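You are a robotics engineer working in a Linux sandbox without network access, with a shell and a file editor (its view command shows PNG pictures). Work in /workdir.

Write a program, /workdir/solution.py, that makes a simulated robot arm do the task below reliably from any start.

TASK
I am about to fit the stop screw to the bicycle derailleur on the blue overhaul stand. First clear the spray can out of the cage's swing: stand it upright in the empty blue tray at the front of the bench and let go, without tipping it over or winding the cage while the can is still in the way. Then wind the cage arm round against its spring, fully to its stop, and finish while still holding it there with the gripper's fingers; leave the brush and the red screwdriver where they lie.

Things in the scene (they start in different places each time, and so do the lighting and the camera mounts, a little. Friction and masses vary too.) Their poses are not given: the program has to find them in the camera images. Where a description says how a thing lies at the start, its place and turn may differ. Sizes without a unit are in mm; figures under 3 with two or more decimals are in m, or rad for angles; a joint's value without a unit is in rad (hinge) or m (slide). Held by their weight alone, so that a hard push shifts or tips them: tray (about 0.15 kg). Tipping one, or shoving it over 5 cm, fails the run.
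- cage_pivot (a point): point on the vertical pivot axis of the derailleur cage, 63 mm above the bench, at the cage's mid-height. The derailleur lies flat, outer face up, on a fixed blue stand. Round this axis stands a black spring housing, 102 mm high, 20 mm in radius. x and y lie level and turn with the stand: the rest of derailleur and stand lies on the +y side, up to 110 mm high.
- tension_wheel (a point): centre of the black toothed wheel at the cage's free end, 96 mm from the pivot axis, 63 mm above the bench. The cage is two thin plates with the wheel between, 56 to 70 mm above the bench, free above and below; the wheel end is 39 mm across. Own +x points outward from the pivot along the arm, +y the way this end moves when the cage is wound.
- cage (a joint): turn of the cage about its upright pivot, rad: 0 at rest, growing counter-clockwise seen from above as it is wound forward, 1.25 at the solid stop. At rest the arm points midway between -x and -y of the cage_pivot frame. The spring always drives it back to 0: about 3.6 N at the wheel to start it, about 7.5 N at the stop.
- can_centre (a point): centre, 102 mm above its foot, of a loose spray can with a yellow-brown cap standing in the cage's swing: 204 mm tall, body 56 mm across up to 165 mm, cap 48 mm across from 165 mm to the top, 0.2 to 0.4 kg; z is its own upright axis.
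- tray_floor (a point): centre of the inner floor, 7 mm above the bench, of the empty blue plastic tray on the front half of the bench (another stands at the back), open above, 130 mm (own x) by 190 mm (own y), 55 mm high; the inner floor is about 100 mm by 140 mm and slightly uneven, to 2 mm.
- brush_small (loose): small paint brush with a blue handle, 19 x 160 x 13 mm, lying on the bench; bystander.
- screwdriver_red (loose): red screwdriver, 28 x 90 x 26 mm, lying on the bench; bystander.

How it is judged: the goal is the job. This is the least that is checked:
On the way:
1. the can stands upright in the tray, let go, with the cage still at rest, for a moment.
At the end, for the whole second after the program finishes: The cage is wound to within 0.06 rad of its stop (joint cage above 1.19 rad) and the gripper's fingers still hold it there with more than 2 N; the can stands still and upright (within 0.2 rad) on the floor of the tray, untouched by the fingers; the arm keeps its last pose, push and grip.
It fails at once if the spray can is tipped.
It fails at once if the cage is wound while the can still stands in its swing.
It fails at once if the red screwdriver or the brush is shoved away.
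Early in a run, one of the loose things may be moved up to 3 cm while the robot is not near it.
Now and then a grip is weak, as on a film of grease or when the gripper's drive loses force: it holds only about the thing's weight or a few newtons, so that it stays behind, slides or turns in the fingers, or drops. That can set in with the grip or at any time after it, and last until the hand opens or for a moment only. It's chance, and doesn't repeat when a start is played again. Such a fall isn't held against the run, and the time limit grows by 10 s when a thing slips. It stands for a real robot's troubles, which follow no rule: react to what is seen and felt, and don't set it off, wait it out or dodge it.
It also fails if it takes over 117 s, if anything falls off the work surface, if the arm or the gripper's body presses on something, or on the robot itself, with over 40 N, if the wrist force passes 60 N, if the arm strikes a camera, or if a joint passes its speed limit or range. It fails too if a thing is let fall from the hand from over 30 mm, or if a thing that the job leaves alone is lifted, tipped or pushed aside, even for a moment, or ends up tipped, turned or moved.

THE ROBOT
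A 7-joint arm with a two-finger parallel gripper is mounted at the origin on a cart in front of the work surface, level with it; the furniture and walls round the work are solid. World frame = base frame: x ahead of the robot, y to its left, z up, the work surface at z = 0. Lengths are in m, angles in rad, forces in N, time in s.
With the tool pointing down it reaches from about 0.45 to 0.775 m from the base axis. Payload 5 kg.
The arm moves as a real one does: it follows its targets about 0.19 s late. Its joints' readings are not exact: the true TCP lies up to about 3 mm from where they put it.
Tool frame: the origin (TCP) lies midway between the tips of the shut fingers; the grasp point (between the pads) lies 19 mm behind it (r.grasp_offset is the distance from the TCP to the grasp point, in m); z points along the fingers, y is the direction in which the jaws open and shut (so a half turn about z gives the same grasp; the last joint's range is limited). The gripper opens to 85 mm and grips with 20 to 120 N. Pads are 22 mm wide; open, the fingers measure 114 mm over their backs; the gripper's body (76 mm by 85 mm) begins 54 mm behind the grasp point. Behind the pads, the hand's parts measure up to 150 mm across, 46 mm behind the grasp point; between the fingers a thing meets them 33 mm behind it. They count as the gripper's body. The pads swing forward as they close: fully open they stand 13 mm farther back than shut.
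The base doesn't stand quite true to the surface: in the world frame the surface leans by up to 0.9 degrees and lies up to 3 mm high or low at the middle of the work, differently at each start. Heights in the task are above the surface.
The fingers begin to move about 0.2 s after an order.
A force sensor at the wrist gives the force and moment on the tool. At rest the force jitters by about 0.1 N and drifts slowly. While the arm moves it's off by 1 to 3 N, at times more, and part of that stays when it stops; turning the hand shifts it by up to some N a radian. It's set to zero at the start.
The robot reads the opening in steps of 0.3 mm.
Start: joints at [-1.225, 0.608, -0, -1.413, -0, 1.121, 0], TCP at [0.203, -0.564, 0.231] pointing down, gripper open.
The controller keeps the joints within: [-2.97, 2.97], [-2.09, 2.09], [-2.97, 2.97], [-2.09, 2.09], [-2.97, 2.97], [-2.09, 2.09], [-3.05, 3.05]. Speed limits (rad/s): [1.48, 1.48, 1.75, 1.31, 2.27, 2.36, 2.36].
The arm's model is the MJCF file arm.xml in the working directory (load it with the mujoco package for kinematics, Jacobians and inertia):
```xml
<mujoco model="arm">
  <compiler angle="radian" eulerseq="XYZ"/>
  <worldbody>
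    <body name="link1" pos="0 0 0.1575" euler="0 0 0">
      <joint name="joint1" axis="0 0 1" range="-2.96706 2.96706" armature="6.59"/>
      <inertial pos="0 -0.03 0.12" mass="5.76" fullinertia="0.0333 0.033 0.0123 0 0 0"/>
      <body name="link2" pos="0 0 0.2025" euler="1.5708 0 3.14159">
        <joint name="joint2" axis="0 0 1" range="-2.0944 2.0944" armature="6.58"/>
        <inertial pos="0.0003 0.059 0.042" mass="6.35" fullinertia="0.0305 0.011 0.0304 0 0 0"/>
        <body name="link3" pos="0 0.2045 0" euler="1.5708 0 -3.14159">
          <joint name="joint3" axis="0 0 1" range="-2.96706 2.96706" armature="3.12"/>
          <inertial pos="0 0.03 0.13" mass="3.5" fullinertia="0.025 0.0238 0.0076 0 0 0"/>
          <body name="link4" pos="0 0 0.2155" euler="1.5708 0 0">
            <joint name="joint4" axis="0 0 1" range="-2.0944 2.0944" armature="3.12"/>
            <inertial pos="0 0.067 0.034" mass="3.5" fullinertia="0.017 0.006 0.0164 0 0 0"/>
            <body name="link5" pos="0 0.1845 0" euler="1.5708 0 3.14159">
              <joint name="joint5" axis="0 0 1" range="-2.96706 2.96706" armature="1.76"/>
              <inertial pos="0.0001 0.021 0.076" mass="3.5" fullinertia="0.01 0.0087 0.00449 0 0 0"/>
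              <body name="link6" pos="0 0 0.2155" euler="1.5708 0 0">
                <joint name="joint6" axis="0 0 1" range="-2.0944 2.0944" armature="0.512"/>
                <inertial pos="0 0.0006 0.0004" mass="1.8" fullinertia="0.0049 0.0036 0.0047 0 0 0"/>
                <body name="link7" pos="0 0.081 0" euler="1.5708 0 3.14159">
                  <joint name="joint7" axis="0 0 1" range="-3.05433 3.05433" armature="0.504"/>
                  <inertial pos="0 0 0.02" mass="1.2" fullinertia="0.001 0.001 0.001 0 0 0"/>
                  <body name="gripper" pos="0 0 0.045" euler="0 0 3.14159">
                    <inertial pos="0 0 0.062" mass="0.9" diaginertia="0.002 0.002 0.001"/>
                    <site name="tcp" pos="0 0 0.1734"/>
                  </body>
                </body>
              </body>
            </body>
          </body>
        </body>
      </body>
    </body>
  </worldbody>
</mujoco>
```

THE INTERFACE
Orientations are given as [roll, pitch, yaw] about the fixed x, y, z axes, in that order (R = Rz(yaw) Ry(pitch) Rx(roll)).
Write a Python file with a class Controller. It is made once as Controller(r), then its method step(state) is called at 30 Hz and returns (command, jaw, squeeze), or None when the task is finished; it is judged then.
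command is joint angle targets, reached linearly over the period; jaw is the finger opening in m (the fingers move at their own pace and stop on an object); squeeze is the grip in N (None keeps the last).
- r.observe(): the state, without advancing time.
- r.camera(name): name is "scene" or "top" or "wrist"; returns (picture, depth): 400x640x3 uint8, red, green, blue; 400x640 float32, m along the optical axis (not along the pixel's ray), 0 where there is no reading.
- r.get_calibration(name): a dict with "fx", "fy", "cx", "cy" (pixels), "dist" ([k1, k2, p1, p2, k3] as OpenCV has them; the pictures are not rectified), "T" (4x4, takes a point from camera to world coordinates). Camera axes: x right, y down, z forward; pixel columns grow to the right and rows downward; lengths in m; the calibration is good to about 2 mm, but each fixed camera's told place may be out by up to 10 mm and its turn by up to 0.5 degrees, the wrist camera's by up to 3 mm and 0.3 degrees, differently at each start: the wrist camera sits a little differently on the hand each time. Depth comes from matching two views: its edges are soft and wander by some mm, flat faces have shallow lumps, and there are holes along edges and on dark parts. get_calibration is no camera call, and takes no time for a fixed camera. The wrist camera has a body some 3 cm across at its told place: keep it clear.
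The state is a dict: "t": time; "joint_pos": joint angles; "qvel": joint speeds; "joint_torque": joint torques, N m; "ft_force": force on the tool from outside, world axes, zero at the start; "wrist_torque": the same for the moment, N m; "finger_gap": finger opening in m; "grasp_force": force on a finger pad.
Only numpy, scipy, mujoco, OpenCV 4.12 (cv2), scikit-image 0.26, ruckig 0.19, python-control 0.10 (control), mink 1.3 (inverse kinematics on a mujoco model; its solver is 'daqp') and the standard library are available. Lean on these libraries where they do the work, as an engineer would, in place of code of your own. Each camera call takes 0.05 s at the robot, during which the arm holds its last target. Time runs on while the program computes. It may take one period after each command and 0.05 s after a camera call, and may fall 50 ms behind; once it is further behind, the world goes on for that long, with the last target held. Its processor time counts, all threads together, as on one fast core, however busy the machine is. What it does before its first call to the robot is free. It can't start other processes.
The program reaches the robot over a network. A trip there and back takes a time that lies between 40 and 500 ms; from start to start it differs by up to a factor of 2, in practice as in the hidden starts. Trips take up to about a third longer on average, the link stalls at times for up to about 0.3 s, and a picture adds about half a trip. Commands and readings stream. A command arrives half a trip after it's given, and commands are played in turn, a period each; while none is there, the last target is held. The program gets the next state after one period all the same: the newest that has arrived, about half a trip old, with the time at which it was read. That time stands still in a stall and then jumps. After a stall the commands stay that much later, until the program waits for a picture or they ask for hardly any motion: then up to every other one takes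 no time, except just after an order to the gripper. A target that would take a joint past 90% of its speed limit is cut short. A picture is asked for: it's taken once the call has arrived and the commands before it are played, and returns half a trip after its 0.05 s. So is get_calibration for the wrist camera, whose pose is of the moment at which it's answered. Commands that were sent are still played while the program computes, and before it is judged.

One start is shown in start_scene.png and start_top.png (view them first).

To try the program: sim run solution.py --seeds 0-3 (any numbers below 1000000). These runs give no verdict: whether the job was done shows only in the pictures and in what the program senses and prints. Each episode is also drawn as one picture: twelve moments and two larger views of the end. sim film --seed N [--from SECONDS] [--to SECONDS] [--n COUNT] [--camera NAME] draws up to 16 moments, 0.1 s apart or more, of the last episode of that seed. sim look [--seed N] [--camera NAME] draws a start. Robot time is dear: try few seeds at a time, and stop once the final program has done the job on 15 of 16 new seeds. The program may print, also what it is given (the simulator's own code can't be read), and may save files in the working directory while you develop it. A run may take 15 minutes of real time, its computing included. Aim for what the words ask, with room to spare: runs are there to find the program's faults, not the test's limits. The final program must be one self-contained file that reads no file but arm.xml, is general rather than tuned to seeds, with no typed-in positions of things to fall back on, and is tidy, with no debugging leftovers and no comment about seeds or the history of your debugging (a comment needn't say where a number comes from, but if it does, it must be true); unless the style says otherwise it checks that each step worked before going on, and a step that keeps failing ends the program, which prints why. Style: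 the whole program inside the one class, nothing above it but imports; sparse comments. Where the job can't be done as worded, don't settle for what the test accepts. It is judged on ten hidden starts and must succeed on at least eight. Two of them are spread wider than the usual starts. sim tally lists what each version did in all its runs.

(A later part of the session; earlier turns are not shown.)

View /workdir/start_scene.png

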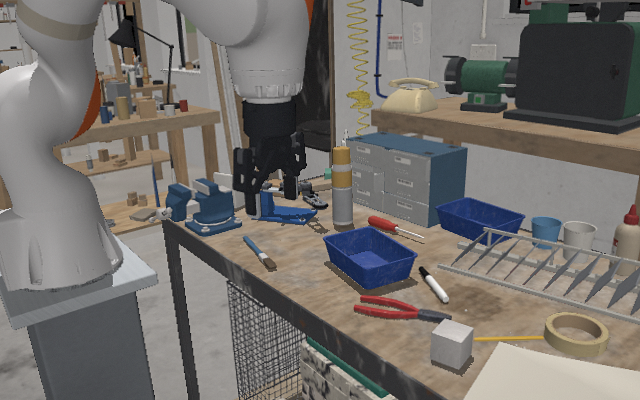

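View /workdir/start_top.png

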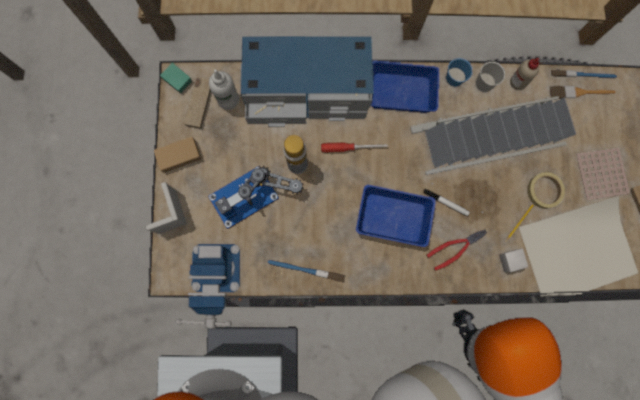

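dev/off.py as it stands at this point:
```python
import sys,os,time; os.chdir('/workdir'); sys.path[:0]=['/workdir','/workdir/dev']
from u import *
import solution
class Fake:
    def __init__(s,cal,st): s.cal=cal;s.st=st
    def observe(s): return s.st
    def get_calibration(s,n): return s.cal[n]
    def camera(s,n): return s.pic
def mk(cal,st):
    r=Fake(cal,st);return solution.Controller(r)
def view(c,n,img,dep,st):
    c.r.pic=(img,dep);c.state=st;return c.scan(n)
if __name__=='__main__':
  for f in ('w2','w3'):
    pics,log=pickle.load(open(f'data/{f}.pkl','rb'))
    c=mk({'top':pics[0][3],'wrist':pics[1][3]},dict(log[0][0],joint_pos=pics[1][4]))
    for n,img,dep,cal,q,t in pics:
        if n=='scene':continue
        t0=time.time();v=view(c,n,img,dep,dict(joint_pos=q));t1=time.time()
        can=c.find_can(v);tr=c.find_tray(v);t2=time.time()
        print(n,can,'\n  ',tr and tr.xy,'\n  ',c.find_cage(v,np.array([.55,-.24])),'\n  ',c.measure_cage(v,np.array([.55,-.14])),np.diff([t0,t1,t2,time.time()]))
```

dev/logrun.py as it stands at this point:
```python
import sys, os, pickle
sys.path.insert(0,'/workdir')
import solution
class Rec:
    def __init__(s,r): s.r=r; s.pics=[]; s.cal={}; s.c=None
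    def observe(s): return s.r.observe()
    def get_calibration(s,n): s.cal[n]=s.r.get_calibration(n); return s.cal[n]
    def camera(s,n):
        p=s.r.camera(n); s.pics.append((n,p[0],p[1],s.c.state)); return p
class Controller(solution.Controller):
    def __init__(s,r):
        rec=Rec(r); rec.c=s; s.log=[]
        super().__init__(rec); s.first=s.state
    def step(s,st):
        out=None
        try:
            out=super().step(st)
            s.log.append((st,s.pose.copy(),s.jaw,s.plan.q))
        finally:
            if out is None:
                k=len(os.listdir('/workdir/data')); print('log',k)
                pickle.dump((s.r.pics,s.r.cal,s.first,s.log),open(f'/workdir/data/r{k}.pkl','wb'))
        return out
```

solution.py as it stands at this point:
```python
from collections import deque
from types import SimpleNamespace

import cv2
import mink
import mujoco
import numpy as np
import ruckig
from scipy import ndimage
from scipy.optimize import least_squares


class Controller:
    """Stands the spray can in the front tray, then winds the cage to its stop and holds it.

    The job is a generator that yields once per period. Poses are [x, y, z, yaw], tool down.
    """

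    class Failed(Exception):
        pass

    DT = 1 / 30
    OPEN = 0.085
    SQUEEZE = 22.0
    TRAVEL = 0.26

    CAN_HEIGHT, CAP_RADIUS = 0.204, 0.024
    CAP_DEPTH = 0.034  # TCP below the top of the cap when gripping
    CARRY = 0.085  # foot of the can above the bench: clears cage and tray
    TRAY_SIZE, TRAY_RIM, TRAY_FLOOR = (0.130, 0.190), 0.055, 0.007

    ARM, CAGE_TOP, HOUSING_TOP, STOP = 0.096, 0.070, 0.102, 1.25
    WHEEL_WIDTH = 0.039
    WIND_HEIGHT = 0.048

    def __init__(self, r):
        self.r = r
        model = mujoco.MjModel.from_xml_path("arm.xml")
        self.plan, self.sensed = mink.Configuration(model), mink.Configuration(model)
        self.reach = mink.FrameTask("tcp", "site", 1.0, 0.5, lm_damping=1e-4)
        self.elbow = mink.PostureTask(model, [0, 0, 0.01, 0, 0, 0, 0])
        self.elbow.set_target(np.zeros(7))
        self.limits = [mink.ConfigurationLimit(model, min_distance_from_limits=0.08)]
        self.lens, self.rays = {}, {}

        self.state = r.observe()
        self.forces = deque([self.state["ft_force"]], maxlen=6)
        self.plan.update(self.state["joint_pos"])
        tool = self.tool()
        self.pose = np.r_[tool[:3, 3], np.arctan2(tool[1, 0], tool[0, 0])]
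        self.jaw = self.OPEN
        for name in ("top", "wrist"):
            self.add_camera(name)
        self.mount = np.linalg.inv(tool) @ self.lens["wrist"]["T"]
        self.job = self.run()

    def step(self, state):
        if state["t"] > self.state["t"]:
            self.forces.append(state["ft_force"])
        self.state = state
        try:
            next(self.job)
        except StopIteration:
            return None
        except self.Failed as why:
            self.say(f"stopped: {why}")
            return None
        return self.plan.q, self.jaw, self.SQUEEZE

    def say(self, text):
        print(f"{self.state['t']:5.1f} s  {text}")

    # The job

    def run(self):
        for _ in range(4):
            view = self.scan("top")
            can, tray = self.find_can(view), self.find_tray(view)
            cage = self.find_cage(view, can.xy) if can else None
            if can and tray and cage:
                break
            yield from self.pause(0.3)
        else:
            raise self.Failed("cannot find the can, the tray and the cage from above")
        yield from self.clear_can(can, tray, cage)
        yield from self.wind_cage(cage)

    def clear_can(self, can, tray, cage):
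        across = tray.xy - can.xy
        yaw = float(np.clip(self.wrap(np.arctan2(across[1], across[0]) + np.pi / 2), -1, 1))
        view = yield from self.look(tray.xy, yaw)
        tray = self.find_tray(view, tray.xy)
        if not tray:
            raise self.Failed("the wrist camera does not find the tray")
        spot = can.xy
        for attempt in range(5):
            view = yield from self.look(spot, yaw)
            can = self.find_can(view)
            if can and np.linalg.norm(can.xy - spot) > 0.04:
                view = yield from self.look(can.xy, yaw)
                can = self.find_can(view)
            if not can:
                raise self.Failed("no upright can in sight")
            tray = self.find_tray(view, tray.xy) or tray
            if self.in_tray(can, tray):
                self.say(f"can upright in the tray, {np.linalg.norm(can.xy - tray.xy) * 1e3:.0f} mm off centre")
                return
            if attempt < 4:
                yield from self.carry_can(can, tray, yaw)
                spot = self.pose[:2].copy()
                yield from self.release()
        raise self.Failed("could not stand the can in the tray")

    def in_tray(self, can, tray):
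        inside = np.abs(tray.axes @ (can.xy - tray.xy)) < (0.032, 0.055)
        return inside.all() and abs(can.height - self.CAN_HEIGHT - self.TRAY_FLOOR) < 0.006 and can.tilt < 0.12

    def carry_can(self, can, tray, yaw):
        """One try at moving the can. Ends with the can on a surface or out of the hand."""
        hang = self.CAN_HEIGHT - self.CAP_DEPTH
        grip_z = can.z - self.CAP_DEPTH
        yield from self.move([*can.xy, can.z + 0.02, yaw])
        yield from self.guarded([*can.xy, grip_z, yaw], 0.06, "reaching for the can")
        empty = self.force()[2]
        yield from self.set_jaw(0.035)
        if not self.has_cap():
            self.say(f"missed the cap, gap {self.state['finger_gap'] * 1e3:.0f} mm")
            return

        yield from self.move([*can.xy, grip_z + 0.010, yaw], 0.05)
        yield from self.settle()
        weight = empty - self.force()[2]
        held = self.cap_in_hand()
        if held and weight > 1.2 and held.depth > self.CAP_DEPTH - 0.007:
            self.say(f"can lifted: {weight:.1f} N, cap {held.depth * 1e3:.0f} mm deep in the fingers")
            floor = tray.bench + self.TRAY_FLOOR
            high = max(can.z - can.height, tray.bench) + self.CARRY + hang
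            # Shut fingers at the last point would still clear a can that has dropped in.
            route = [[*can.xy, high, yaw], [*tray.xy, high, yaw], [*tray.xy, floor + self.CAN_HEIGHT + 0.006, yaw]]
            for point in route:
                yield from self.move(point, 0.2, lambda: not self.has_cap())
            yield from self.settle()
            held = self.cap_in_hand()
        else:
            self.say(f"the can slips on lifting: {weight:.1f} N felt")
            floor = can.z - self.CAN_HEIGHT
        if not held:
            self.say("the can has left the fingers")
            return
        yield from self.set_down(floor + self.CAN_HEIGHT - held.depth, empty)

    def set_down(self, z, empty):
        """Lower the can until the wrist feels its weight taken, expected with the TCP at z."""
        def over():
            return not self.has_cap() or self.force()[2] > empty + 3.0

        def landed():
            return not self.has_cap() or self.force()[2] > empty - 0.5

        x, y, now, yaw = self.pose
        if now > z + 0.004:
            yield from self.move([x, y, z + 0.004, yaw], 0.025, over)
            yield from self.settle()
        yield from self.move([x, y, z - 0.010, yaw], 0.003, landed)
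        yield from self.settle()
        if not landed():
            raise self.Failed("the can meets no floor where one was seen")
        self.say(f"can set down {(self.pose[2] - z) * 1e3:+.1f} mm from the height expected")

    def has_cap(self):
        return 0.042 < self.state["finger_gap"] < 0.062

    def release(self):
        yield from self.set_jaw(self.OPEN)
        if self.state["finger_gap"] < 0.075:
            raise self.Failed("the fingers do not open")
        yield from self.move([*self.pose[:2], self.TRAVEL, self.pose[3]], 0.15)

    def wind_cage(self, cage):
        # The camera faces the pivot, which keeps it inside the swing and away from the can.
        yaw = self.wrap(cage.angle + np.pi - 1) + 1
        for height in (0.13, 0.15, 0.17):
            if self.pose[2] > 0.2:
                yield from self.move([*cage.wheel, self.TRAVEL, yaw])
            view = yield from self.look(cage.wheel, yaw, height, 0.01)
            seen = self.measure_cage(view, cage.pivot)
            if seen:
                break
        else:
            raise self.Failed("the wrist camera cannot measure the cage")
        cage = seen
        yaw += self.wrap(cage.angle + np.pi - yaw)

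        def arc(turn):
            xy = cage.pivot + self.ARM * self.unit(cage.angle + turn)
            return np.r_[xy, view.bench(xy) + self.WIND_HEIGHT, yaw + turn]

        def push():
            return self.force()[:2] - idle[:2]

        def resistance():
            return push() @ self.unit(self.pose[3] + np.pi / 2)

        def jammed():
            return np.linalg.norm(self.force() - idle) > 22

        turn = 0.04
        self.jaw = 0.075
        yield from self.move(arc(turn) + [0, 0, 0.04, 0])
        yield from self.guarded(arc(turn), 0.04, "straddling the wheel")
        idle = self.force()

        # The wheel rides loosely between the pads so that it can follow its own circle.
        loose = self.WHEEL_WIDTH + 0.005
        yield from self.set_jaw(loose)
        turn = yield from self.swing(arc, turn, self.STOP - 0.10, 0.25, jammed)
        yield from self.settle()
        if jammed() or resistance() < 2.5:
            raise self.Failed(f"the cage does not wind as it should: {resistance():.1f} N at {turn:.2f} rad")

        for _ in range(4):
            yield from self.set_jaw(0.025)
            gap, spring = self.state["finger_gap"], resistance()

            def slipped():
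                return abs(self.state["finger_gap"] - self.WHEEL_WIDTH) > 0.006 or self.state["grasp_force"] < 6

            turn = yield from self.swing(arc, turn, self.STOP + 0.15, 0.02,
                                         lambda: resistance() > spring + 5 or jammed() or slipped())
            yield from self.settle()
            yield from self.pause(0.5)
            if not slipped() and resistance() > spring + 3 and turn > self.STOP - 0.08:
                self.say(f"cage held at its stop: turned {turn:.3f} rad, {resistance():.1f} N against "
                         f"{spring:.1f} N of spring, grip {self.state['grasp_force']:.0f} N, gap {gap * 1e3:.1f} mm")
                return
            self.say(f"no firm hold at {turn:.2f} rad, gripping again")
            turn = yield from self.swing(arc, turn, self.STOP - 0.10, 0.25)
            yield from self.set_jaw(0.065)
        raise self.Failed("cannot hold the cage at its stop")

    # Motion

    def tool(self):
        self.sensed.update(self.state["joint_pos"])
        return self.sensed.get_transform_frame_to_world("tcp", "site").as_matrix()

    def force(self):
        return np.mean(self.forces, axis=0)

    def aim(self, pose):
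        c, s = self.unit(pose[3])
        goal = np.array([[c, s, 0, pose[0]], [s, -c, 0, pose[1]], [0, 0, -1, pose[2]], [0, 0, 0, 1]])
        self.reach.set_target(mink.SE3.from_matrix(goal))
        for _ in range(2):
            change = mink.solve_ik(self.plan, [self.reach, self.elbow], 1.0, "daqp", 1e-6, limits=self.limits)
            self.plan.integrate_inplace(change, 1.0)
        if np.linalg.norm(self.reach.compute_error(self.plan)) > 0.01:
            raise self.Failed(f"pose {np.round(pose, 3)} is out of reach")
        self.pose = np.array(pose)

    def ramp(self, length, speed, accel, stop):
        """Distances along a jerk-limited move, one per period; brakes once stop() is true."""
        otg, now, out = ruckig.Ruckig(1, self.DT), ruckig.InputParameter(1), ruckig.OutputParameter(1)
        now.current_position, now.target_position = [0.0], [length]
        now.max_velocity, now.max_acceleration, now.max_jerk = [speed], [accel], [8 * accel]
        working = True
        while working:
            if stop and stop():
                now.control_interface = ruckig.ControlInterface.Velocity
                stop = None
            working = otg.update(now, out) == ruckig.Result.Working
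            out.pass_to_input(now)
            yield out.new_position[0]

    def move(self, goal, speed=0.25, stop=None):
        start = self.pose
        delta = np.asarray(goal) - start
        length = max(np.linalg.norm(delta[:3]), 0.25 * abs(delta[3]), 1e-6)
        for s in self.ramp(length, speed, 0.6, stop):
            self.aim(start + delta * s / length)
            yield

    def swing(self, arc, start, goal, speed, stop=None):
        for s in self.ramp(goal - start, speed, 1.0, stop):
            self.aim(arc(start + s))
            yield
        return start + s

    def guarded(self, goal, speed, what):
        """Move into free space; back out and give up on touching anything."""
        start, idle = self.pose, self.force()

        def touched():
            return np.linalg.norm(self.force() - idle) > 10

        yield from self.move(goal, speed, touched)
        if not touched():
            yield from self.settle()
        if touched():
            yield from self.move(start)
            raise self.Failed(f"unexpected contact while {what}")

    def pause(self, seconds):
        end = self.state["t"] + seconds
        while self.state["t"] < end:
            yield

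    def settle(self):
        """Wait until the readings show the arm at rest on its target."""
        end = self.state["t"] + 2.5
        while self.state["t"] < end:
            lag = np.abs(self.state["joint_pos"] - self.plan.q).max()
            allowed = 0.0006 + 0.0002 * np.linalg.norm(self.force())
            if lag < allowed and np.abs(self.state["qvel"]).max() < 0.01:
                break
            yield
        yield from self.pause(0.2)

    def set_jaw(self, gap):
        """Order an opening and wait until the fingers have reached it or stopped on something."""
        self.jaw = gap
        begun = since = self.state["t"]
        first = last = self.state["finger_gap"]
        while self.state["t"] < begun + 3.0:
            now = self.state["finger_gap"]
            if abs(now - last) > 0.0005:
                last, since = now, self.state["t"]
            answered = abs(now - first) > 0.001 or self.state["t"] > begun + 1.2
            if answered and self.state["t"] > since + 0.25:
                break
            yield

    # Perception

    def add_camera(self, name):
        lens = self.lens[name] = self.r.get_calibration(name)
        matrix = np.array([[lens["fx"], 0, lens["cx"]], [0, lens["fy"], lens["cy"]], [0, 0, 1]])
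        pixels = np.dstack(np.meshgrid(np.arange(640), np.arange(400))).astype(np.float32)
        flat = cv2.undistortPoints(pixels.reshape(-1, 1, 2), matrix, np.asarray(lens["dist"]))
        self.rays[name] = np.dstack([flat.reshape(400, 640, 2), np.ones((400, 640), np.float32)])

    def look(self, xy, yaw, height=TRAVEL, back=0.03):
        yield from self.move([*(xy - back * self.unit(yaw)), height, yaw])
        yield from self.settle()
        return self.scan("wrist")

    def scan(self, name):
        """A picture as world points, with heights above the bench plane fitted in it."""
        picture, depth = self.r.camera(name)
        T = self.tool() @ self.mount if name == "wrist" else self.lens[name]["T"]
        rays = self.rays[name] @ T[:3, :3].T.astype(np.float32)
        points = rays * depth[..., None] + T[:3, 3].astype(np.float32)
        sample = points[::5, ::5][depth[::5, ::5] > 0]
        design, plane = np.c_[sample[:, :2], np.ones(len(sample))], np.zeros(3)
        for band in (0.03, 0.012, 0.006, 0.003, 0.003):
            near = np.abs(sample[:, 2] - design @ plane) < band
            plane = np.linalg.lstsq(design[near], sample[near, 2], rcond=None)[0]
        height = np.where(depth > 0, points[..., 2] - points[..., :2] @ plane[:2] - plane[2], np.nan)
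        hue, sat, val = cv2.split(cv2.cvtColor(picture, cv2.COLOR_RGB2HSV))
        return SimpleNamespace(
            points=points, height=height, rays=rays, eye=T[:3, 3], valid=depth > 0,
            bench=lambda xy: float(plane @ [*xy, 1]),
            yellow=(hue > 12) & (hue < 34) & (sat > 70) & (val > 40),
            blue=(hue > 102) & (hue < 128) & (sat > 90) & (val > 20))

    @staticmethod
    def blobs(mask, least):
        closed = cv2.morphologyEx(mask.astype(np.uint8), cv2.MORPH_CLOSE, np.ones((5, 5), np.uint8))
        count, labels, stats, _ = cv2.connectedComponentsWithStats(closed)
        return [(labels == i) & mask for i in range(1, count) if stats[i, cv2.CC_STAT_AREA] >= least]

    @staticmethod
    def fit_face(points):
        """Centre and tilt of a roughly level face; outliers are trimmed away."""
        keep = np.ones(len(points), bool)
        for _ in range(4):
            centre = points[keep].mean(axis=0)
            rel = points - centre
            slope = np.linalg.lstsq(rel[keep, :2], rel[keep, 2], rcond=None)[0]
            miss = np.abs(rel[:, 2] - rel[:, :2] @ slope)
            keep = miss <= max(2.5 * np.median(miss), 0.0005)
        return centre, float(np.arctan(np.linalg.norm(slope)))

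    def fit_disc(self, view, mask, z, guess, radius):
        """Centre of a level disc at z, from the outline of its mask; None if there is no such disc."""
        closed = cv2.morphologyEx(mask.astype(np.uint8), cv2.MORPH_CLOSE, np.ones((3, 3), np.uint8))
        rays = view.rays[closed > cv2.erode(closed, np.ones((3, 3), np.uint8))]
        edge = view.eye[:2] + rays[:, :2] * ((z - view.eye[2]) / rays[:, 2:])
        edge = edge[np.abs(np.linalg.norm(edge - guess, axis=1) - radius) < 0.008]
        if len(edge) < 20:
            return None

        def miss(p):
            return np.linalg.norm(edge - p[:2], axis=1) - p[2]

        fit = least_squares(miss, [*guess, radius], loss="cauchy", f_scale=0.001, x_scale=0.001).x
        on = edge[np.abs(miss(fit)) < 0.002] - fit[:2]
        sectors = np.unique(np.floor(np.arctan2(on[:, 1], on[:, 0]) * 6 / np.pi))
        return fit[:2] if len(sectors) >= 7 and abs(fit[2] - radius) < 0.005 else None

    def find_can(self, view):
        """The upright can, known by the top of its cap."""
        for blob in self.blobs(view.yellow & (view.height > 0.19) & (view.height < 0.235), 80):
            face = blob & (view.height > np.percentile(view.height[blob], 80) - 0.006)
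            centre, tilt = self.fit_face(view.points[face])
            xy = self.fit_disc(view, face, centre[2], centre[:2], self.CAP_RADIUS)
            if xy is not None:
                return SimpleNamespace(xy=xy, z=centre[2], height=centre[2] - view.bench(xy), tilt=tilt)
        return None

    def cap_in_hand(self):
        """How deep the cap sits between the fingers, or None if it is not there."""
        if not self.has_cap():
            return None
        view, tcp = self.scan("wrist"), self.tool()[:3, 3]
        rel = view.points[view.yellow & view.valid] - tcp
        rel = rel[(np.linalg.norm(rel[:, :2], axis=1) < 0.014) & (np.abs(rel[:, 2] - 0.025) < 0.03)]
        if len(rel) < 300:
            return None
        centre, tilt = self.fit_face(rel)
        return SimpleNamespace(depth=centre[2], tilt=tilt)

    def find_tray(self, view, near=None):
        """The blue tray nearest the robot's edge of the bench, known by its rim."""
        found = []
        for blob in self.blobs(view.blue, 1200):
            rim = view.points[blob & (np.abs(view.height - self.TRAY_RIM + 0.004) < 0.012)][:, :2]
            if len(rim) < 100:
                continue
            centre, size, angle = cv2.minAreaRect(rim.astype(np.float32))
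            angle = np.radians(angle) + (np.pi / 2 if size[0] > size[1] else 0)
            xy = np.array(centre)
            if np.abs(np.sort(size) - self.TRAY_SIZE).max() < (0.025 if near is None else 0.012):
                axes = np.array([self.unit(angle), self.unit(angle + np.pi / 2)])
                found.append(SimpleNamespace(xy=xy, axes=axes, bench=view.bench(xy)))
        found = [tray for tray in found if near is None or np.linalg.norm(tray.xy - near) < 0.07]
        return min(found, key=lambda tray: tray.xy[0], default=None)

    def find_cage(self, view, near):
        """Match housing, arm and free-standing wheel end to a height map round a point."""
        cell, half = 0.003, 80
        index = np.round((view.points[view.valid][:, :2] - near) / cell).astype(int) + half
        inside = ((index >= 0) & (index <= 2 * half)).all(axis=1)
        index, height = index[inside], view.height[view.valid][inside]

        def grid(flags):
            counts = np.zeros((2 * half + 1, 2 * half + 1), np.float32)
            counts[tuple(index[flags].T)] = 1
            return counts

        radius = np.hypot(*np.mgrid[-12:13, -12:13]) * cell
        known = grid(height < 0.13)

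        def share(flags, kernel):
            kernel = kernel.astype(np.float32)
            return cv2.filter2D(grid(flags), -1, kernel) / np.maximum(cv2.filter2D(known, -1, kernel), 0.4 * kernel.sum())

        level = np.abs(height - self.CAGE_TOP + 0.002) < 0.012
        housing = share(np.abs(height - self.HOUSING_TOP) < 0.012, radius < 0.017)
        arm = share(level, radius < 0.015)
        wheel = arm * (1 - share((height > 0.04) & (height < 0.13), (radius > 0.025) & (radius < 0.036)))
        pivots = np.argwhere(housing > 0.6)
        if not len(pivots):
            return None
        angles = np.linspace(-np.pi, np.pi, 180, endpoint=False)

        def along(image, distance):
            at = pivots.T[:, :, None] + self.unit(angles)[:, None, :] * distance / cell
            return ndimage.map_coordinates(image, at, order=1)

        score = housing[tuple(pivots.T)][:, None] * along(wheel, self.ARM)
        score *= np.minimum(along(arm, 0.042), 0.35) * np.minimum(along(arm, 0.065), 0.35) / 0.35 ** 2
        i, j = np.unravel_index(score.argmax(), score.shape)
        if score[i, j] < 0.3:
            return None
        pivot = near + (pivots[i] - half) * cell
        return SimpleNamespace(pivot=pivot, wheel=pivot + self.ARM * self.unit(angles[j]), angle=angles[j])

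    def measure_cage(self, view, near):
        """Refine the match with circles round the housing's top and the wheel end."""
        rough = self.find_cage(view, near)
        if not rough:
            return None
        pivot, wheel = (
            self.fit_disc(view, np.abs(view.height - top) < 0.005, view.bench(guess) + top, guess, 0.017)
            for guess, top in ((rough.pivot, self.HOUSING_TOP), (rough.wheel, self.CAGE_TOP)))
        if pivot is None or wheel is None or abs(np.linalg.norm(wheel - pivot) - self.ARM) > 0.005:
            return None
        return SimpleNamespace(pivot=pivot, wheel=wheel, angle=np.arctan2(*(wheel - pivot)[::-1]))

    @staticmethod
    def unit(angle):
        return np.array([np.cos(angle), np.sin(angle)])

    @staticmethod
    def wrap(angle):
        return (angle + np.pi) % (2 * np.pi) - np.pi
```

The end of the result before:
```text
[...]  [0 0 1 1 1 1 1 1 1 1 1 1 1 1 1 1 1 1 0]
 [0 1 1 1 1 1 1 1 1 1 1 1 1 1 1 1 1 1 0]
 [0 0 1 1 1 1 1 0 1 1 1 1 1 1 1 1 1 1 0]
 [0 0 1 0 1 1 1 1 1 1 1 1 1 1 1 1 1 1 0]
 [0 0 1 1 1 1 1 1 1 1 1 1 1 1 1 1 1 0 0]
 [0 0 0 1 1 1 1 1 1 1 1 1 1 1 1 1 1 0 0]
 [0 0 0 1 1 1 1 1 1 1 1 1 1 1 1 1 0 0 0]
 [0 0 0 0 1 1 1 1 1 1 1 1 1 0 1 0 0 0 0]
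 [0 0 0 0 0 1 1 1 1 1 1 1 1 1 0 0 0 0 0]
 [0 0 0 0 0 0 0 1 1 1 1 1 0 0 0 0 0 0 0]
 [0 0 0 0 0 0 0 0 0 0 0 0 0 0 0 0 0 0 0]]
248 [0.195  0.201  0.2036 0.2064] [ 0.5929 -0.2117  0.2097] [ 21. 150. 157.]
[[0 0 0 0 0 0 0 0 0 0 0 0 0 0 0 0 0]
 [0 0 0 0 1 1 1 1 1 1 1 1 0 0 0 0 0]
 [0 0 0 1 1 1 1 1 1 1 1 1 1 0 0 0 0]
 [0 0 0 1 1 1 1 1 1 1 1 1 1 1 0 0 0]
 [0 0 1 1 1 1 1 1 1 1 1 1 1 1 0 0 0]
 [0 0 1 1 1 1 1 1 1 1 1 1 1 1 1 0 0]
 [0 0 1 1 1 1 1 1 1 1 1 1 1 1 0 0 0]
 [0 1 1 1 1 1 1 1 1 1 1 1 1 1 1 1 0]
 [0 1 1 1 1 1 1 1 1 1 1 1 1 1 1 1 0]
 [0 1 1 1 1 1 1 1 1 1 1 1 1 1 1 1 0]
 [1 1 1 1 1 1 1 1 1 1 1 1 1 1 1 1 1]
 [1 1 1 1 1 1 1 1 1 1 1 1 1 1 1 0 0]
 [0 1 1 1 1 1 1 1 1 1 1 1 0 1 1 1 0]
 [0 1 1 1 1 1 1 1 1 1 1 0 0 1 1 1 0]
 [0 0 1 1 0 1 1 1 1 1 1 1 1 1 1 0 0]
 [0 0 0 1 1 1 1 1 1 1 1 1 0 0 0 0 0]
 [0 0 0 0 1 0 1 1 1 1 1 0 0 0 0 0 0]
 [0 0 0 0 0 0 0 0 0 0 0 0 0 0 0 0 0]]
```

```bash
cd /workdir; python - <<'E'
s=open('solution.py').read()
s=s.replace('''        closed = cv2.morphologyEx(mask.astype(np.uint8), cv2.MORPH_CLOSE, np.ones((3, 3), np.uint8))
''','''        radius -= 1.5 * (view.eye[2] - z) / view.focal  # soft depth edges shrink the mask
        closed = cv2.morphologyEx(mask.astype(np.uint8), cv2.MORPH_CLOSE, np.ones((3, 3), np.uint8))
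''')
s=s.replace('''valid=depth > 0,
''','''valid=depth > 0, focal=self.lens[name]["fx"],
''')
open('solution.py','w').write(s)
E
python dev/off.py | grep -E '^(top|wrist)'; sim run dev/logrun.py --seeds 0
```

```text
top namespace(xy=array([ 0.5501, -0.2417]), z=np.float32(0.19969179), height=np.float32(0.20233954), tilt=0.08585139364004135) 
wrist namespace(xy=array([ 0.5566, -0.2538]), z=np.float32(0.20492798), height=np.float32(0.20408739), tilt=0.029355574399232864) 
wrist namespace(xy=array([ 0.5596, -0.2505]), z=np.float32(0.20483057), height=np.float32(0.20394488), tilt=0.02992459200322628) 
top None 
wrist namespace(xy=array([ 0.5563, -0.2494]), z=np.float32(0.20470966), height=np.float32(0.20408913), tilt=0.034814026206731796) 
wrist None 
wrist None 
top namespace(xy=array([ 0.5934, -0.2115]), z=np.float32(0.21096379), height=np.float32(0.20180422), tilt=0.04096633195877075) 
wrist namespace(xy=array([ 0.587, -0.216]), z=np.float32(0.20951101), height=np.float32(0.20390111), tilt=0.021287834271788597) 
wrist namespace(xy=array([ 0.5899, -0.2123]), z=np.float32(0.20904951), height=np.float32(0.20393345), tilt=0.008944825269281864) 
top None 
wrist namespace(xy=array([ 0.5886, -0.2104]), z=np.float32(0.20850149), height=np.float32(0.20392281), tilt=0.010882296599447727) 
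wrist None 
wrist None 
seed 0: ran (57.86 s, 0.14 s of it while the program computed)
  peaks (forces smoothed over 0.04 s; joint_speed as a share of its limit): {'wrist_N': 37.57, 'joint_speed': 0.28}
  printed:
     14.0 s  can lifted: 1.9 N, cap 34 mm deep in the fingers
     25.4 s  can set down -3.0 mm from the height expected
     29.5 s  can upright in the tray, 9 mm off centre
     56.0 s  cage held at its stop: turned 1.313 rad, 24.4 N against 7.0 N of spring, grip 27 N, gap 37.6 mm
    log 4
seed 0 drawn, picture: /workdir/pics/film_5_0.png
1 run
```

View /workdir/pics/film_5_0.png

```bash
cd /workdir/dev; python -c "import matplotlib" ; cat > lg.py <<'E'
from off import *
pics,cal,first,log=pickle.load(open(f'data/r{sys.argv[1]}.pkl','rb'))
a,b,n=float(sys.argv[2]),float(sys.argv[3]),int(sys.argv[4])
np.set_printoptions(precision=1)
for st,p,j,q in [l for l in log if a<=l[0]['t']<=b][::n]:
    T=fk(st['joint_pos']);f=st['ft_force']
    print(f"{st['t']:.2f}",p[:3]*1e3,f"{p[3]:.3f}",'err',(T[:3,3]-p[:3])*1e3,'Ftool',T[:3,:3].T@f,f"jaw {j*1e3:.0f} {st['finger_gap']*1e3:.1f} {st['grasp_force']:.1f}")
E
python lg.py 4 9 27 8; echo; python lg.py 4 36 60 8
```

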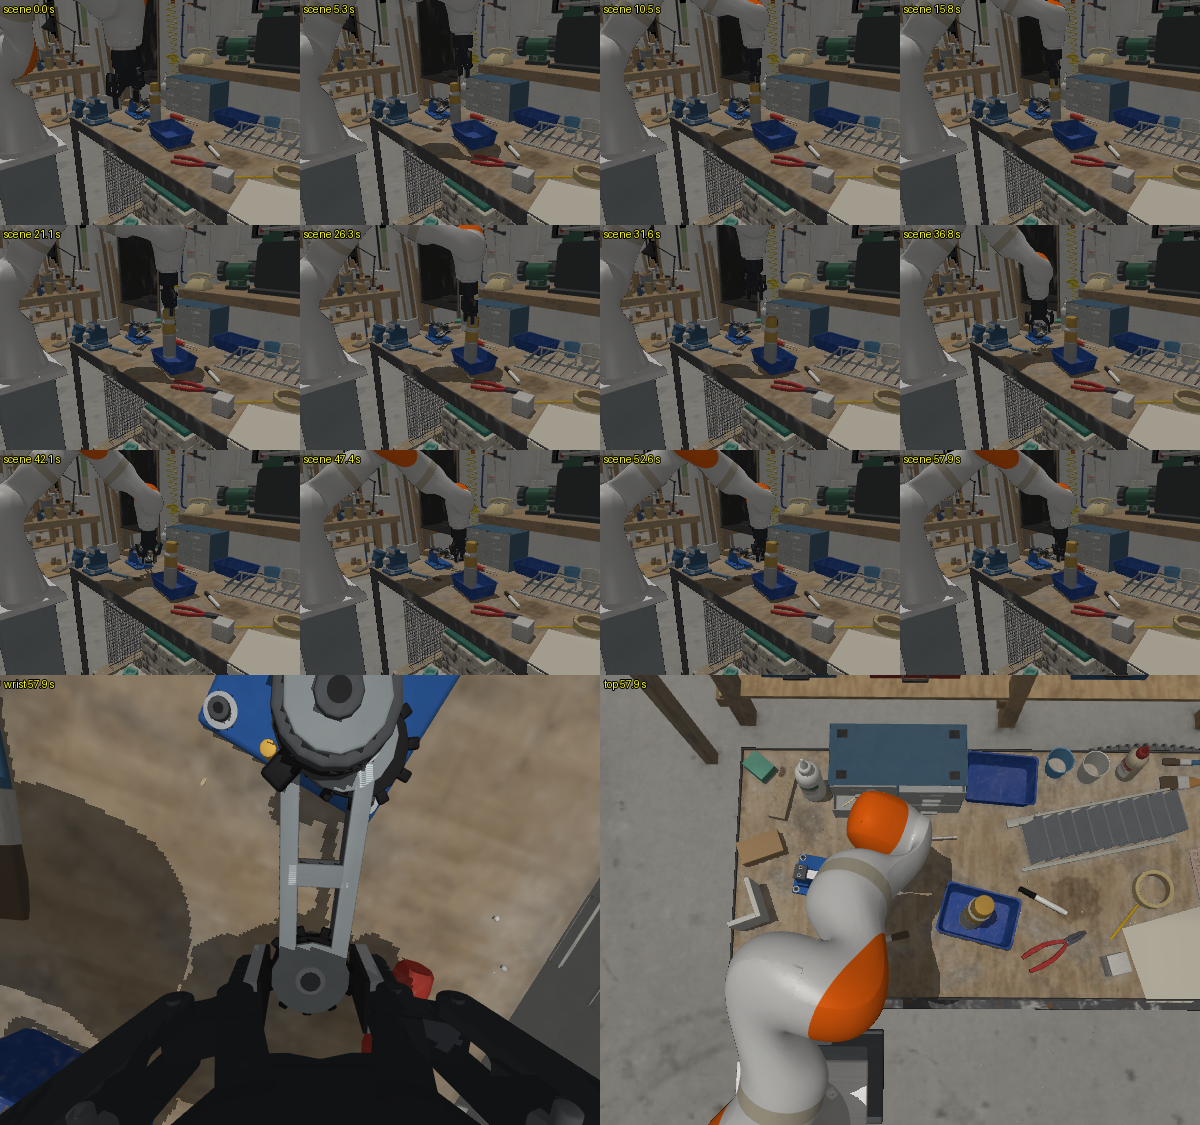

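```text
9.01 [ 589.9 -211.4  229.1] -0.400 err [-23.5  11.   30.9] Ftool [-2.4  1.8  0.1] jaw 85 84.9 0.0
9.26 [ 590.  -211.4  223.7] -0.400 err [-22.7  10.6  35.3] Ftool [-2.8  1.9 -0.4] jaw 85 84.9 0.0
9.54 [ 590.  -211.4  207.7] -0.400 err [-11.2   5.2  36.2] Ftool [-2.1  1.6  0.7] jaw 85 84.9 0.0
9.81 [ 590.  -211.4  191.7] -0.400 err [-1.7  0.8 39.4] Ftool [-2.3  1.9  0.2] jaw 85 84.9 0.0
10.07 [ 590.  -211.4  176.5] -0.400 err [-0.1  0.1 47.2] Ftool [-2.5  1.4 -0.1] jaw 85 84.9 0.0
10.34 [ 590.  -211.4  175. ] -0.400 err [ 0.   0.  33.4] Ftool [-2.5  2.   0.2] jaw 85 84.9 0.0
10.61 [ 590.  -211.4  175. ] -0.400 err [ 0.  -0.  17.5] Ftool [-2.3  2.1 -0.1] jaw 85 84.9 0.0
10.86 [ 590.  -211.4  175. ] -0.400 err [-0. -0.  4.] Ftool [-2.6  2.   0.4] jaw 85 84.9 0.0
11.15 [ 590.  -211.4  175. ] -0.400 err [-0.  -0.   0.2] Ftool [-2.6  1.8  0.2] jaw 85 84.9 0.0
11.40 [ 590.  -211.4  175. ] -0.400 err [-0. -0. -0.] Ftool [-2.6  1.9 -0.2] jaw 35 84.9 0.0
11.64 [ 590.  -211.4  175. ] -0.400 err [ 0. -0.  0.] Ftool [-2.7  1.9 -0.1] jaw 35 84.9 0.0
11.93 [ 590.  -211.4  175. ] -0.400 err [-0.  0. -0.] Ftool [-2.7  1.9 -0.1] jaw 35 84.9 0.0
12.20 [ 590.  -211.4  175. ] -0.400 err [-0. -0. -0.] Ftool [-2.5  1.7 -0.1] jaw 35 62.1 0.0
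12.47 [ 590.  -211.4  175. ] -0.400 err [ 0.1 -0.   0.2] Ftool [-3.3  2.1 -5.4] jaw 35 46.2 22.1
12.73 [ 590.  -211.4  179.8] -0.400 err [ 0.1 -0.  -4.7] Ftool [-3.4  2.1 -5.2] jaw 35 46.2 22.1
13.02 [ 590.  -211.4  185. ] -0.400 err [ 0.1 -0.1 -9.8] Ftool [-3.1  2.  -5.3] jaw 35 46.2 22.1
13.26 [ 590.  -211.4  185. ] -0.400 err [ 0.1 -0.1 -9.7] Ftool [-2.8  2.1 -2.3] jaw 35 46.2 22.2
13.54 [ 590.  -211.4  185. ] -0.400 err [-0.1  0.  -4. ] Ftool [-2.8  1.5  2. ] jaw 35 45.9 22.8
13.80 [ 590.  -211.4  185. ] -0.400 err [-0.1  0.  -0.5] Ftool [-2.5  1.9  1.9] jaw 35 45.9 22.8
14.93 [ 590.  -211.4  185.2] -0.400 err [-0.1  0.1 -0.3] Ftool [-2.5  1.6  2.1] jaw 35 45.9 22.8
15.15 [ 590.  -211.4  207.3] -0.400 err [ -0.    0.  -22.4] Ftool [-2.7  1.8  2.1] jaw 35 45.9 22.8
15.43 [ 590.  -211.4  249.9] -0.400 err [ -0.1   0.  -65. ] Ftool [-2.6  1.6  2. ] jaw 35 45.9 22.8
15.72 [ 590.  -211.4  260.1] -0.400 err [ -0.1  -0.  -72.1] Ftool [-2.2  1.6  2.9] jaw 35 45.9 22.8
15.99 [ 584.8 -223.2  260.1] -0.400 err [  5.4  11.7 -44. ] Ftool [-2.8  1.9  1.2] jaw 35 45.9 22.8
16.23 [ 565.2 -267.   260.1] -0.400 err [ 25.   55.5 -13.7] Ftool [-2.4  1.8  1.5] jaw 35 45.9 22.8
16.52 [ 543.5 -315.7  260.1] -0.400 err [ 46.5 104.2  -1.1] Ftool [-2.6  1.2  1.7] jaw 35 45.9 22.8
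16.77 [ 521.7 -364.4  260.1] -0.400 err [ 63.5 142.2  -0.2] Ftool [-3.   0.4  1.6] jaw 35 45.9 22.8
16.94 [ 503.4 -405.5  260.1] -0.400 err [ 72.2 161.4  -0.1] Ftool [-2.2  1.4  2.3] jaw 35 45.9 22.8
17.28 [ 499.6 -413.9  260.1] -0.400 err [ 49.3 109.5  -0. ] Ftool [-2.9  1.5  1.8] jaw 35 45.9 22.8
17.57 [ 499.6 -413.9  247.5] -0.400 err [26.2 57.9 12.6] Ftool [-3.4  0.1  3.2] jaw 35 45.9 22.8
17.82 [ 499.6 -413.9  222. ] -0.400 err [ 7.6 16.7 38.1] Ftool [-2.1  2.7  1.8] jaw 35 45.9 22.8
18.12 [ 499.6 -413.9  220.6] -0.400 err [ 0.5  1.1 39.4] Ftool [-2.6  1.8  1.7] jaw 35 45.9 22.8
18.35 [ 499.6 -413.9  220.6] -0.400 err [ 0.1  0.1 30.5] Ftool [-2.3  1.6  0.6] jaw 35 45.9 22.8
18.66 [ 499.6 -413.9  220.6] -0.400 err [-0.   0.   4.7] Ftool [-2.4  1.6  3. ] jaw 35 45.9 22.8
18.90 [ 499.6 -413.9  220.6] -0.400 err [-0.1  0.   0.3] Ftool [-2.4  1.7  2. ] jaw 35 45.9 22.8
20.00 [ 499.6 -413.9  220.3] -0.400 err [0.  0.1 0.1] Ftool [-2.4  1.7  1.8] jaw 35 45.9 22.8
20.28 [ 499.6 -413.9  214. ] -0.400 err [-0.   0.   6.4] Ftool [-2.5  1.8  1.8] jaw 35 45.9 22.8
20.55 [ 499.6 -413.9  207.4] -0.400 err [-0.1  0.1 13.1] Ftool [-2.5  1.7  1.9] jaw 35 45.9 22.8
20.83 [ 499.6 -413.9  200.7] -0.400 err [-0.   0.  18.3] Ftool [-2.6  1.8  1.2] jaw 35 45.9 22.8
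21.10 [ 499.6 -413.9  194. ] -0.400 err [-0.   0.1 19.2] Ftool [-2.4  1.5  1.6] jaw 35 45.9 22.8
21.36 [ 499.6 -413.9  187.4] -0.400 err [-0.   0.1 19.4] Ftool [-2.6  1.6  1.4] jaw 35 45.9 22.8
21.62 [ 499.6 -413.9  184.6] -0.400 err [-0.  0. 16.] Ftool [-2.6  1.5  1.9] jaw 35 45.9 22.8
21.86 [ 499.6 -413.9  184.6] -0.400 err [-0.1 -0.  10.4] Ftool [-2.2  1.8  1.5] jaw 35 45.9 22.8
22.14 [ 499.6 -413.9  184.6] -0.400 err [-0.   0.   3.4] Ftool [-2.3  1.4  1.9] jaw 35 45.9 22.8
22.43 [ 499.6 -413.9  184.6] -0.400 err [-0.1  0.   0.2] Ftool [-2.4  1.4  1.7] jaw 35 45.9 22.8
22.65 [ 499.6 -413.9  184.4] -0.400 err [-0.   0.   0.2] Ftool [-2.5  1.7  1.7] jaw 35 45.9 22.8
22.97 [ 499.6 -413.9  183.6] -0.400 err [-0.   0.1  0.9] Ftool [-2.5  1.7  1.8] jaw 35 45.9 22.8
23.19 [ 499.6 -413.9  182.8] -0.400 err [-0.1  0.   1.7] Ftool [-2.5  1.6  1.6] jaw 35 45.9 22.8
23.50 [ 499.6 -413.9  182. ] -0.400 err [-0.1 -0.   2.1] Ftool [-2.5  1.4  1.8] jaw 35 45.9 22.8
23.66 [ 499.6 -413.9  181.2] -0.400 err [-0.1 -0.   2.5] Ftool [-2.6  1.7  1.9] jaw 35 45.9 22.8
24.01 [ 499.6 -413.9  180.4] -0.400 err [-0.   0.1  2.3] Ftool [-2.7  1.8  1.7] jaw 35 45.9 22.8
24.29 [ 499.6 -413.9  179.6] -0.400 err [-0.1  0.   2.2] Ftool [-2.3  1.7  1.9] jaw 35 45.9 22.8
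24.54 [ 499.6 -413.9  178.8] -0.400 err [-0.   0.   2.4] Ftool [-2.5  1.6  1.8] jaw 35 45.9 22.8
24.75 [ 499.6 -413.9  178. ] -0.400 err [-0.   0.   2.8] Ftool [-2.7  1.8  1.7] jaw 35 45.9 22.8
25.07 [ 499.6 -413.9  177.6] -0.400 err [ 0.3 -0.2  2.5] Ftool [ -1.3   1.5 -10.9] jaw 35 45.9 24.0
25.30 [ 499.6 -413.9  177.6] -0.400 err [ 0.6 -0.5  2.3] Ftool [ -0.2   1.7 -20.7] jaw 35 45.9 25.0
25.60 [ 499.6 -413.9  177.6] -0.400 err [ 1.  -0.7  2. ] Ftool [  1.3   1.8 -33.6] jaw 85 45.9 26.3
25.90 [ 499.6 -413.9  177.6] -0.400 err [ 1.2 -0.8  1.9] Ftool [  1.6   1.5 -37.5] jaw 85 45.9 26.6
26.08 [ 499.6 -413.9  177.6] -0.400 err [ 1.2 -0.8  1.9] Ftool [  1.6   1.6 -37.5] jaw 85 45.9 26.7
26.40 [ 499.6 -413.9  177.6] -0.400 err [-0. -0. -0.] Ftool [-2.6  1.7 -0.1] jaw 85 80.0 0.0
26.68 [ 499.6 -413.9  177.6] -0.400 err [-0. -0.  0.] Ftool [-2.6  1.7 -0. ] jaw 85 84.9 0.0
26.92 [ 499.6 -413.9  190.5] -0.400 err [  0.    0.  -12.9] Ftool [-2.6  1.7 -0. ] jaw 85 84.9 0.0

36.02 [ 525.3 -173.2   80.8] 0.655 err [-0.8 -1.1 30.6] Ftool [-6.3  0.9 -0.4] jaw 75 74.9 0.0
36.28 [ 525.3 -173.2   70.2] 0.655 err [-0.2 -0.1 25.3] Ftool [-6.2  0.6  0.4] jaw 75 74.9 0.0
36.56 [ 525.3 -173.2   59.5] 0.655 err [ 0.   0.  30.4] Ftool [-5.9  0.8 -0.1] jaw 75 74.9 0.0
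36.83 [ 525.3 -173.2   53.2] 0.655 err [ 0.   0.  27.7] Ftool [-5.9  0.6 -0.4] jaw 75 74.9 0.0
37.00 [ 525.3 -173.2   53.2] 0.655 err [ 0.  -0.1 20.8] Ftool [-5.7  0.8 -0.5] jaw 75 74.9 0.0
37.30 [ 525.3 -173.2   53.2] 0.655 err [ 0.  -0.   8.9] Ftool [-6.1  0.8 -0.1] jaw 75 74.9 0.0
37.59 [ 525.3 -173.2   53.2] 0.655 err [-0.  -0.   0.9] Ftool [-6.   0.7  0.1] jaw 75 74.9 0.0
37.84 [ 525.3 -173.2   53.2] 0.655 err [-0.   0.   0.1] Ftool [-6.   0.6 -0.4] jaw 75 74.9 0.0
38.12 [ 525.3 -173.2   53.2] 0.655 err [-0. -0. -0.] Ftool [-6.2  0.5 -0.2] jaw 44 74.9 0.0
38.39 [ 525.3 -173.2   53.2] 0.655 err [ 0.  0. -0.] Ftool [-6.1  0.6 -0.2] jaw 44 74.9 0.0
38.65 [ 525.3 -173.2   53.2] 0.655 err [-0. -0.  0.] Ftool [-6.   0.6 -0.2] jaw 44 74.9 0.0
38.96 [ 525.3 -173.2   53.2] 0.655 err [-0.2  0.2 -0. ] Ftool [-6.8 -3.4 -3.9] jaw 44 44.2 2.0
39.22 [ 525.4 -173.2   53.2] 0.655 err [-0.3  0.3 -0. ] Ftool [-7.1 -3.5 -3.8] jaw 44 44.2 2.0
39.44 [ 527.5 -175.9   53.1] 0.691 err [-2.4  2.9  0. ] Ftool [-7.  -3.4 -3.7] jaw 44 44.2 2.0
39.64 [ 531.7 -180.7   53.1] 0.758 err [-6.7  7.7  0.1] Ftool [-6.9 -3.5 -3.7] jaw 44 44.2 2.0
40.02 [ 536.3 -185.2   53. ] 0.824 err [-11.1  11.9   0.1] Ftool [-7.6 -3.8 -3.8] jaw 44 44.2 2.1
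40.28 [ 541.1 -189.4   53. ] 0.891 err [-13.8  13.5   0.1] Ftool [-7.4 -4.4 -4.3] jaw 44 44.2 2.1
40.56 [ 546.2 -193.2   52.9] 0.958 err [-14.8  12.8   0.1] Ftool [-7.5 -4.1 -4.4] jaw 44 44.2 2.2
40.71 [ 551.6 -196.7   52.9] 1.024 err [-17.7  13.8   0.1] Ftool [-8.  -4.1 -4.8] jaw 44 44.2 2.3
41.08 [ 557.2 -199.9   52.9] 1.091 err [-16.6  10.9   0.1] Ftool [-7.8 -5.  -4.9] jaw 44 44.2 2.4
41.31 [ 562.9 -202.6   52.8] 1.158 err [-18.   10.4   0.1] Ftool [-7.3 -5.2 -4.8] jaw 44 44.2 2.5
41.58 [ 568.9 -205.    52.8] 1.224 err [-18.6   9.1   0.1] Ftool [-8.1 -5.5 -5.3] jaw 44 44.2 2.6
41.89 [ 575.  -207.    52.8] 1.291 err [-18.3   7.3   0.1] Ftool [-8.3 -6.8 -5.3] jaw 44 44.2 2.7
42.15 [ 581.2 -208.6   52.7] 1.358 err [-18.9   6.1   0.1] Ftool [-8.4 -6.7 -5.6] jaw 44 44.2 2.8
42.42 [ 587.5 -209.7   52.7] 1.424 err [-19.1   4.7   0.1] Ftool [-9.  -7.4 -5.9] jaw 44 44.2 3.0
42.67 [ 593.8 -210.4   52.7] 1.491 err [-19.8   3.6   0.1] Ftool [-8.8 -7.4 -6.4] jaw 44 44.2 3.0
42.96 [ 600.2 -210.7   52.7] 1.558 err [-19.6   2.1   0.1] Ftool [-9.2 -8.4 -6.2] jaw 44 44.2 3.2
43.14 [ 606.6 -210.6   52.7] 1.624 err [-21.7   1.1   0.1] Ftool [-9.2 -8.8 -5.7] jaw 44 44.2 3.3
43.49 [ 613.  -210.    52.7] 1.691 err [-19.8  -0.7   0.1] Ftool [-10.2  -9.4  -6.3] jaw 44 44.2 3.6
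43.76 [ 618.8 -209.1   52.7] 1.752 err [-19.3  -1.9   0. ] Ftool [-10.9 -10.2  -6.7] jaw 44 44.2 3.7
43.99 [ 620.  -208.9   52.7] 1.765 err [-14.8  -2.2   0. ] Ftool [-12.3 -11.   -6.8] jaw 44 44.2 3.9
44.24 [ 620.  -208.9   52.7] 1.765 err [-8.8 -1.9  0.1] Ftool [-12.5 -10.9  -6.5] jaw 44 44.2 4.1
44.49 [ 620.  -208.9   52.7] 1.765 err [-3.5 -1.2  0.1] Ftool [-13.1 -11.6  -6.3] jaw 44 44.2 4.3
44.81 [ 620.  -208.9   52.7] 1.765 err [-0.7 -0.8  0.1] Ftool [-13.2 -12.1  -6.2] jaw 44 44.2 4.3
45.06 [ 620.  -208.9   52.7] 1.765 err [-0.5 -0.8  0.1] Ftool [-13.2 -12.3  -6.4] jaw 44 44.2 4.3
45.33 [ 620.  -208.9   52.7] 1.765 err [-0.5 -0.8  0.1] Ftool [-13.3 -12.1  -6.2] jaw 25 44.2 4.3
45.56 [ 620.  -208.9   52.7] 1.765 err [-0.5 -0.8  0.1] Ftool [-13.3 -12.2  -6.2] jaw 25 44.2 4.3
45.83 [ 620.  -208.9   52.7] 1.765 err [-0.5 -0.8  0.1] Ftool [-13.4 -12.1  -6.2] jaw 25 44.2 4.3
46.12 [ 620.  -208.9   52.7] 1.765 err [-0.4 -0.8  0.2] Ftool [-12.1 -12.4  -9.1] jaw 25 37.6 25.8
46.41 [ 620.3 -208.9   52.7] 1.768 err [-0.7 -0.8  0.2] Ftool [-12.1 -12.4  -9. ] jaw 25 37.6 25.8
46.64 [ 620.8 -208.8   52.7] 1.773 err [-1.2 -0.9  0.2] Ftool [-12.2 -12.4  -9. ] jaw 25 37.6 25.8
46.94 [ 621.3 -208.7   52.7] 1.778 err [-1.7 -1.   0.2] Ftool [-12.  -12.4  -9. ] jaw 25 37.6 25.8
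47.21 [ 621.8 -208.6   52.7] 1.784 err [-1.9 -1.   0.2] Ftool [-12.1 -12.5  -8.9] jaw 25 37.6 25.8
47.44 [ 622.3 -208.4   52.7] 1.789 err [-1.9 -1.   0.2] Ftool [-12.2 -12.3  -9.1] jaw 25 37.6 25.8
47.73 [ 622.8 -208.3   52.7] 1.794 err [-1.8 -1.   0.2] Ftool [-12.3 -12.4  -9. ] jaw 25 37.6 25.8
47.91 [ 623.3 -208.2   52.7] 1.800 err [-2.1 -1.2  0.2] Ftool [-12.4 -12.2  -8.9] jaw 25 37.6 25.8
48.27 [ 623.8 -208.1   52.7] 1.805 err [-1.9 -1.1  0.2] Ftool [-12.7 -12.6  -9. ] jaw 25 37.6 25.8
48.52 [ 624.3 -208.    52.7] 1.810 err [-1.9 -1.2  0.2] Ftool [-12.7 -12.3  -8.9] jaw 25 37.6 25.8
48.77 [ 624.7 -207.9   52.7] 1.816 err [-1.9 -1.2  0.2] Ftool [-12.8 -12.3  -8.7] jaw 25 37.6 25.8
49.09 [ 625.2 -207.7   52.7] 1.821 err [-1.8 -1.2  0.2] Ftool [-13.  -12.4  -8.9] jaw 25 37.6 25.7
49.34 [ 625.7 -207.6   52.7] 1.826 err [-1.9 -1.3  0.2] Ftool [-12.8 -12.5  -9. ] jaw 25 37.6 25.7
49.62 [ 626.2 -207.5   52.7] 1.832 err [-2.  -1.3  0.2] Ftool [-13.  -12.4  -8.8] jaw 25 37.6 25.7
49.89 [ 626.7 -207.3   52.7] 1.837 err [-2.  -1.3  0.2] Ftool [-13.2 -12.4  -8.9] jaw 25 37.6 25.7
50.14 [ 627.2 -207.2   52.7] 1.842 err [-2.  -1.4  0.2] Ftool [-13.3 -12.4  -8.8] jaw 25 37.6 25.7
50.42 [ 627.7 -207.1   52.7] 1.848 err [-2.  -1.4  0.3] Ftool [-13.4 -12.5  -8.4] jaw 25 37.6 25.7
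50.64 [ 628.2 -206.9   52.7] 1.853 err [-2.1 -1.4  0.2] Ftool [-13.3 -12.5  -8.4] jaw 25 37.6 25.7
50.95 [ 628.7 -206.8   52.7] 1.858 err [-2.  -1.4  0.2] Ftool [-13.6 -12.5  -8.4] jaw 25 37.6 25.7
51.22 [ 629.2 -206.6   52.7] 1.864 err [-2.  -1.4  0.2] Ftool [-13.8 -12.4  -8.5] jaw 25 37.6 25.7
51.49 [ 629.7 -206.5   52.7] 1.869 err [-1.9 -1.5  0.2] Ftool [-13.7 -12.4  -8.4] jaw 25 37.6 25.7
51.76 [ 630.2 -206.3   52.7] 1.874 err [-2.  -1.5  0.2] Ftool [-13.9 -12.6  -8.2] jaw 25 37.6 25.7
52.02 [ 630.7 -206.2   52.7] 1.880 err [-1.9 -1.5  0.3] Ftool [-14.1 -12.6  -8.2] jaw 25 37.6 25.7
52.21 [ 631.1 -206.    52.7] 1.885 err [-2.1 -1.6  0.2] Ftool [-14.1 -12.7  -8. ] jaw 25 37.6 25.7
52.54 [ 631.6 -205.9   52.7] 1.890 err [-1.9 -1.5  0.3] Ftool [-14.3 -12.4  -8. ] jaw 25 37.6 25.7
52.77 [ 632.1 -205.7   52.7] 1.896 err [-2.  -1.6  0.2] Ftool [-14.4 -12.5  -7.9] jaw 25 37.6 25.7
53.05 [ 632.6 -205.5   52.7] 1.901 err [-2.  -1.6  0.2] Ftool [-14.7 -12.5  -8.1] jaw 25 37.6 25.7
53.35 [ 633.1 -205.4   52.7] 1.906 err [-1.9 -1.6  0.3] Ftool [-14.4 -12.4  -8. ] jaw 25 37.6 25.7
53.62 [ 633.6 -205.2   52.7] 1.912 err [-1.9 -1.6  0.3] Ftool [-14.9 -12.5  -7.9] jaw 25 37.6 25.7
53.87 [ 634.1 -205.    52.7] 1.917 err [-1.9 -1.7  0.3] Ftool [-15.1 -12.7  -7.8] jaw 25 37.6 25.7
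54.13 [ 634.5 -204.9   52.7] 1.922 err [-2.  -1.7  0.2] Ftool [-14.9 -15.   -8.8] jaw 25 37.6 25.8
54.42 [ 635.  -204.7   52.7] 1.927 err [-2.3 -1.8  0.2] Ftool [-14.1 -18.6 -10.6] jaw 25 37.6 26.0
54.67 [ 635.  -204.7   52.7] 1.928 err [-2.1 -1.8  0.2] Ftool [-13.7 -22.1 -11.9] jaw 25 37.6 26.2
54.94 [ 635.  -204.7   52.7] 1.928 err [-1.9 -1.7  0.2] Ftool [-13.2 -25.5 -13.5] jaw 25 37.6 26.4
55.19 [ 635.  -204.7   52.7] 1.928 err [-1.7 -1.6  0.1] Ftool [-12.4 -28.9 -15. ] jaw 25 37.6 26.7
55.42 [ 635.  -204.7   52.7] 1.928 err [-1.7 -1.5  0. ] Ftool [-11.7 -30.1 -15.4] jaw 25 37.6 26.8
55.70 [ 635.  -204.7   52.7] 1.928 err [-1.6 -1.5  0.1] Ftool [-11.7 -30.1 -15.5] jaw 25 37.6 26.8
56.00 [ 635.  -204.7   52.7] 1.928 err [-1.6 -1.5  0. ] Ftool [-11.9 -30.  -15.5] jaw 25 37.6 26.8
```

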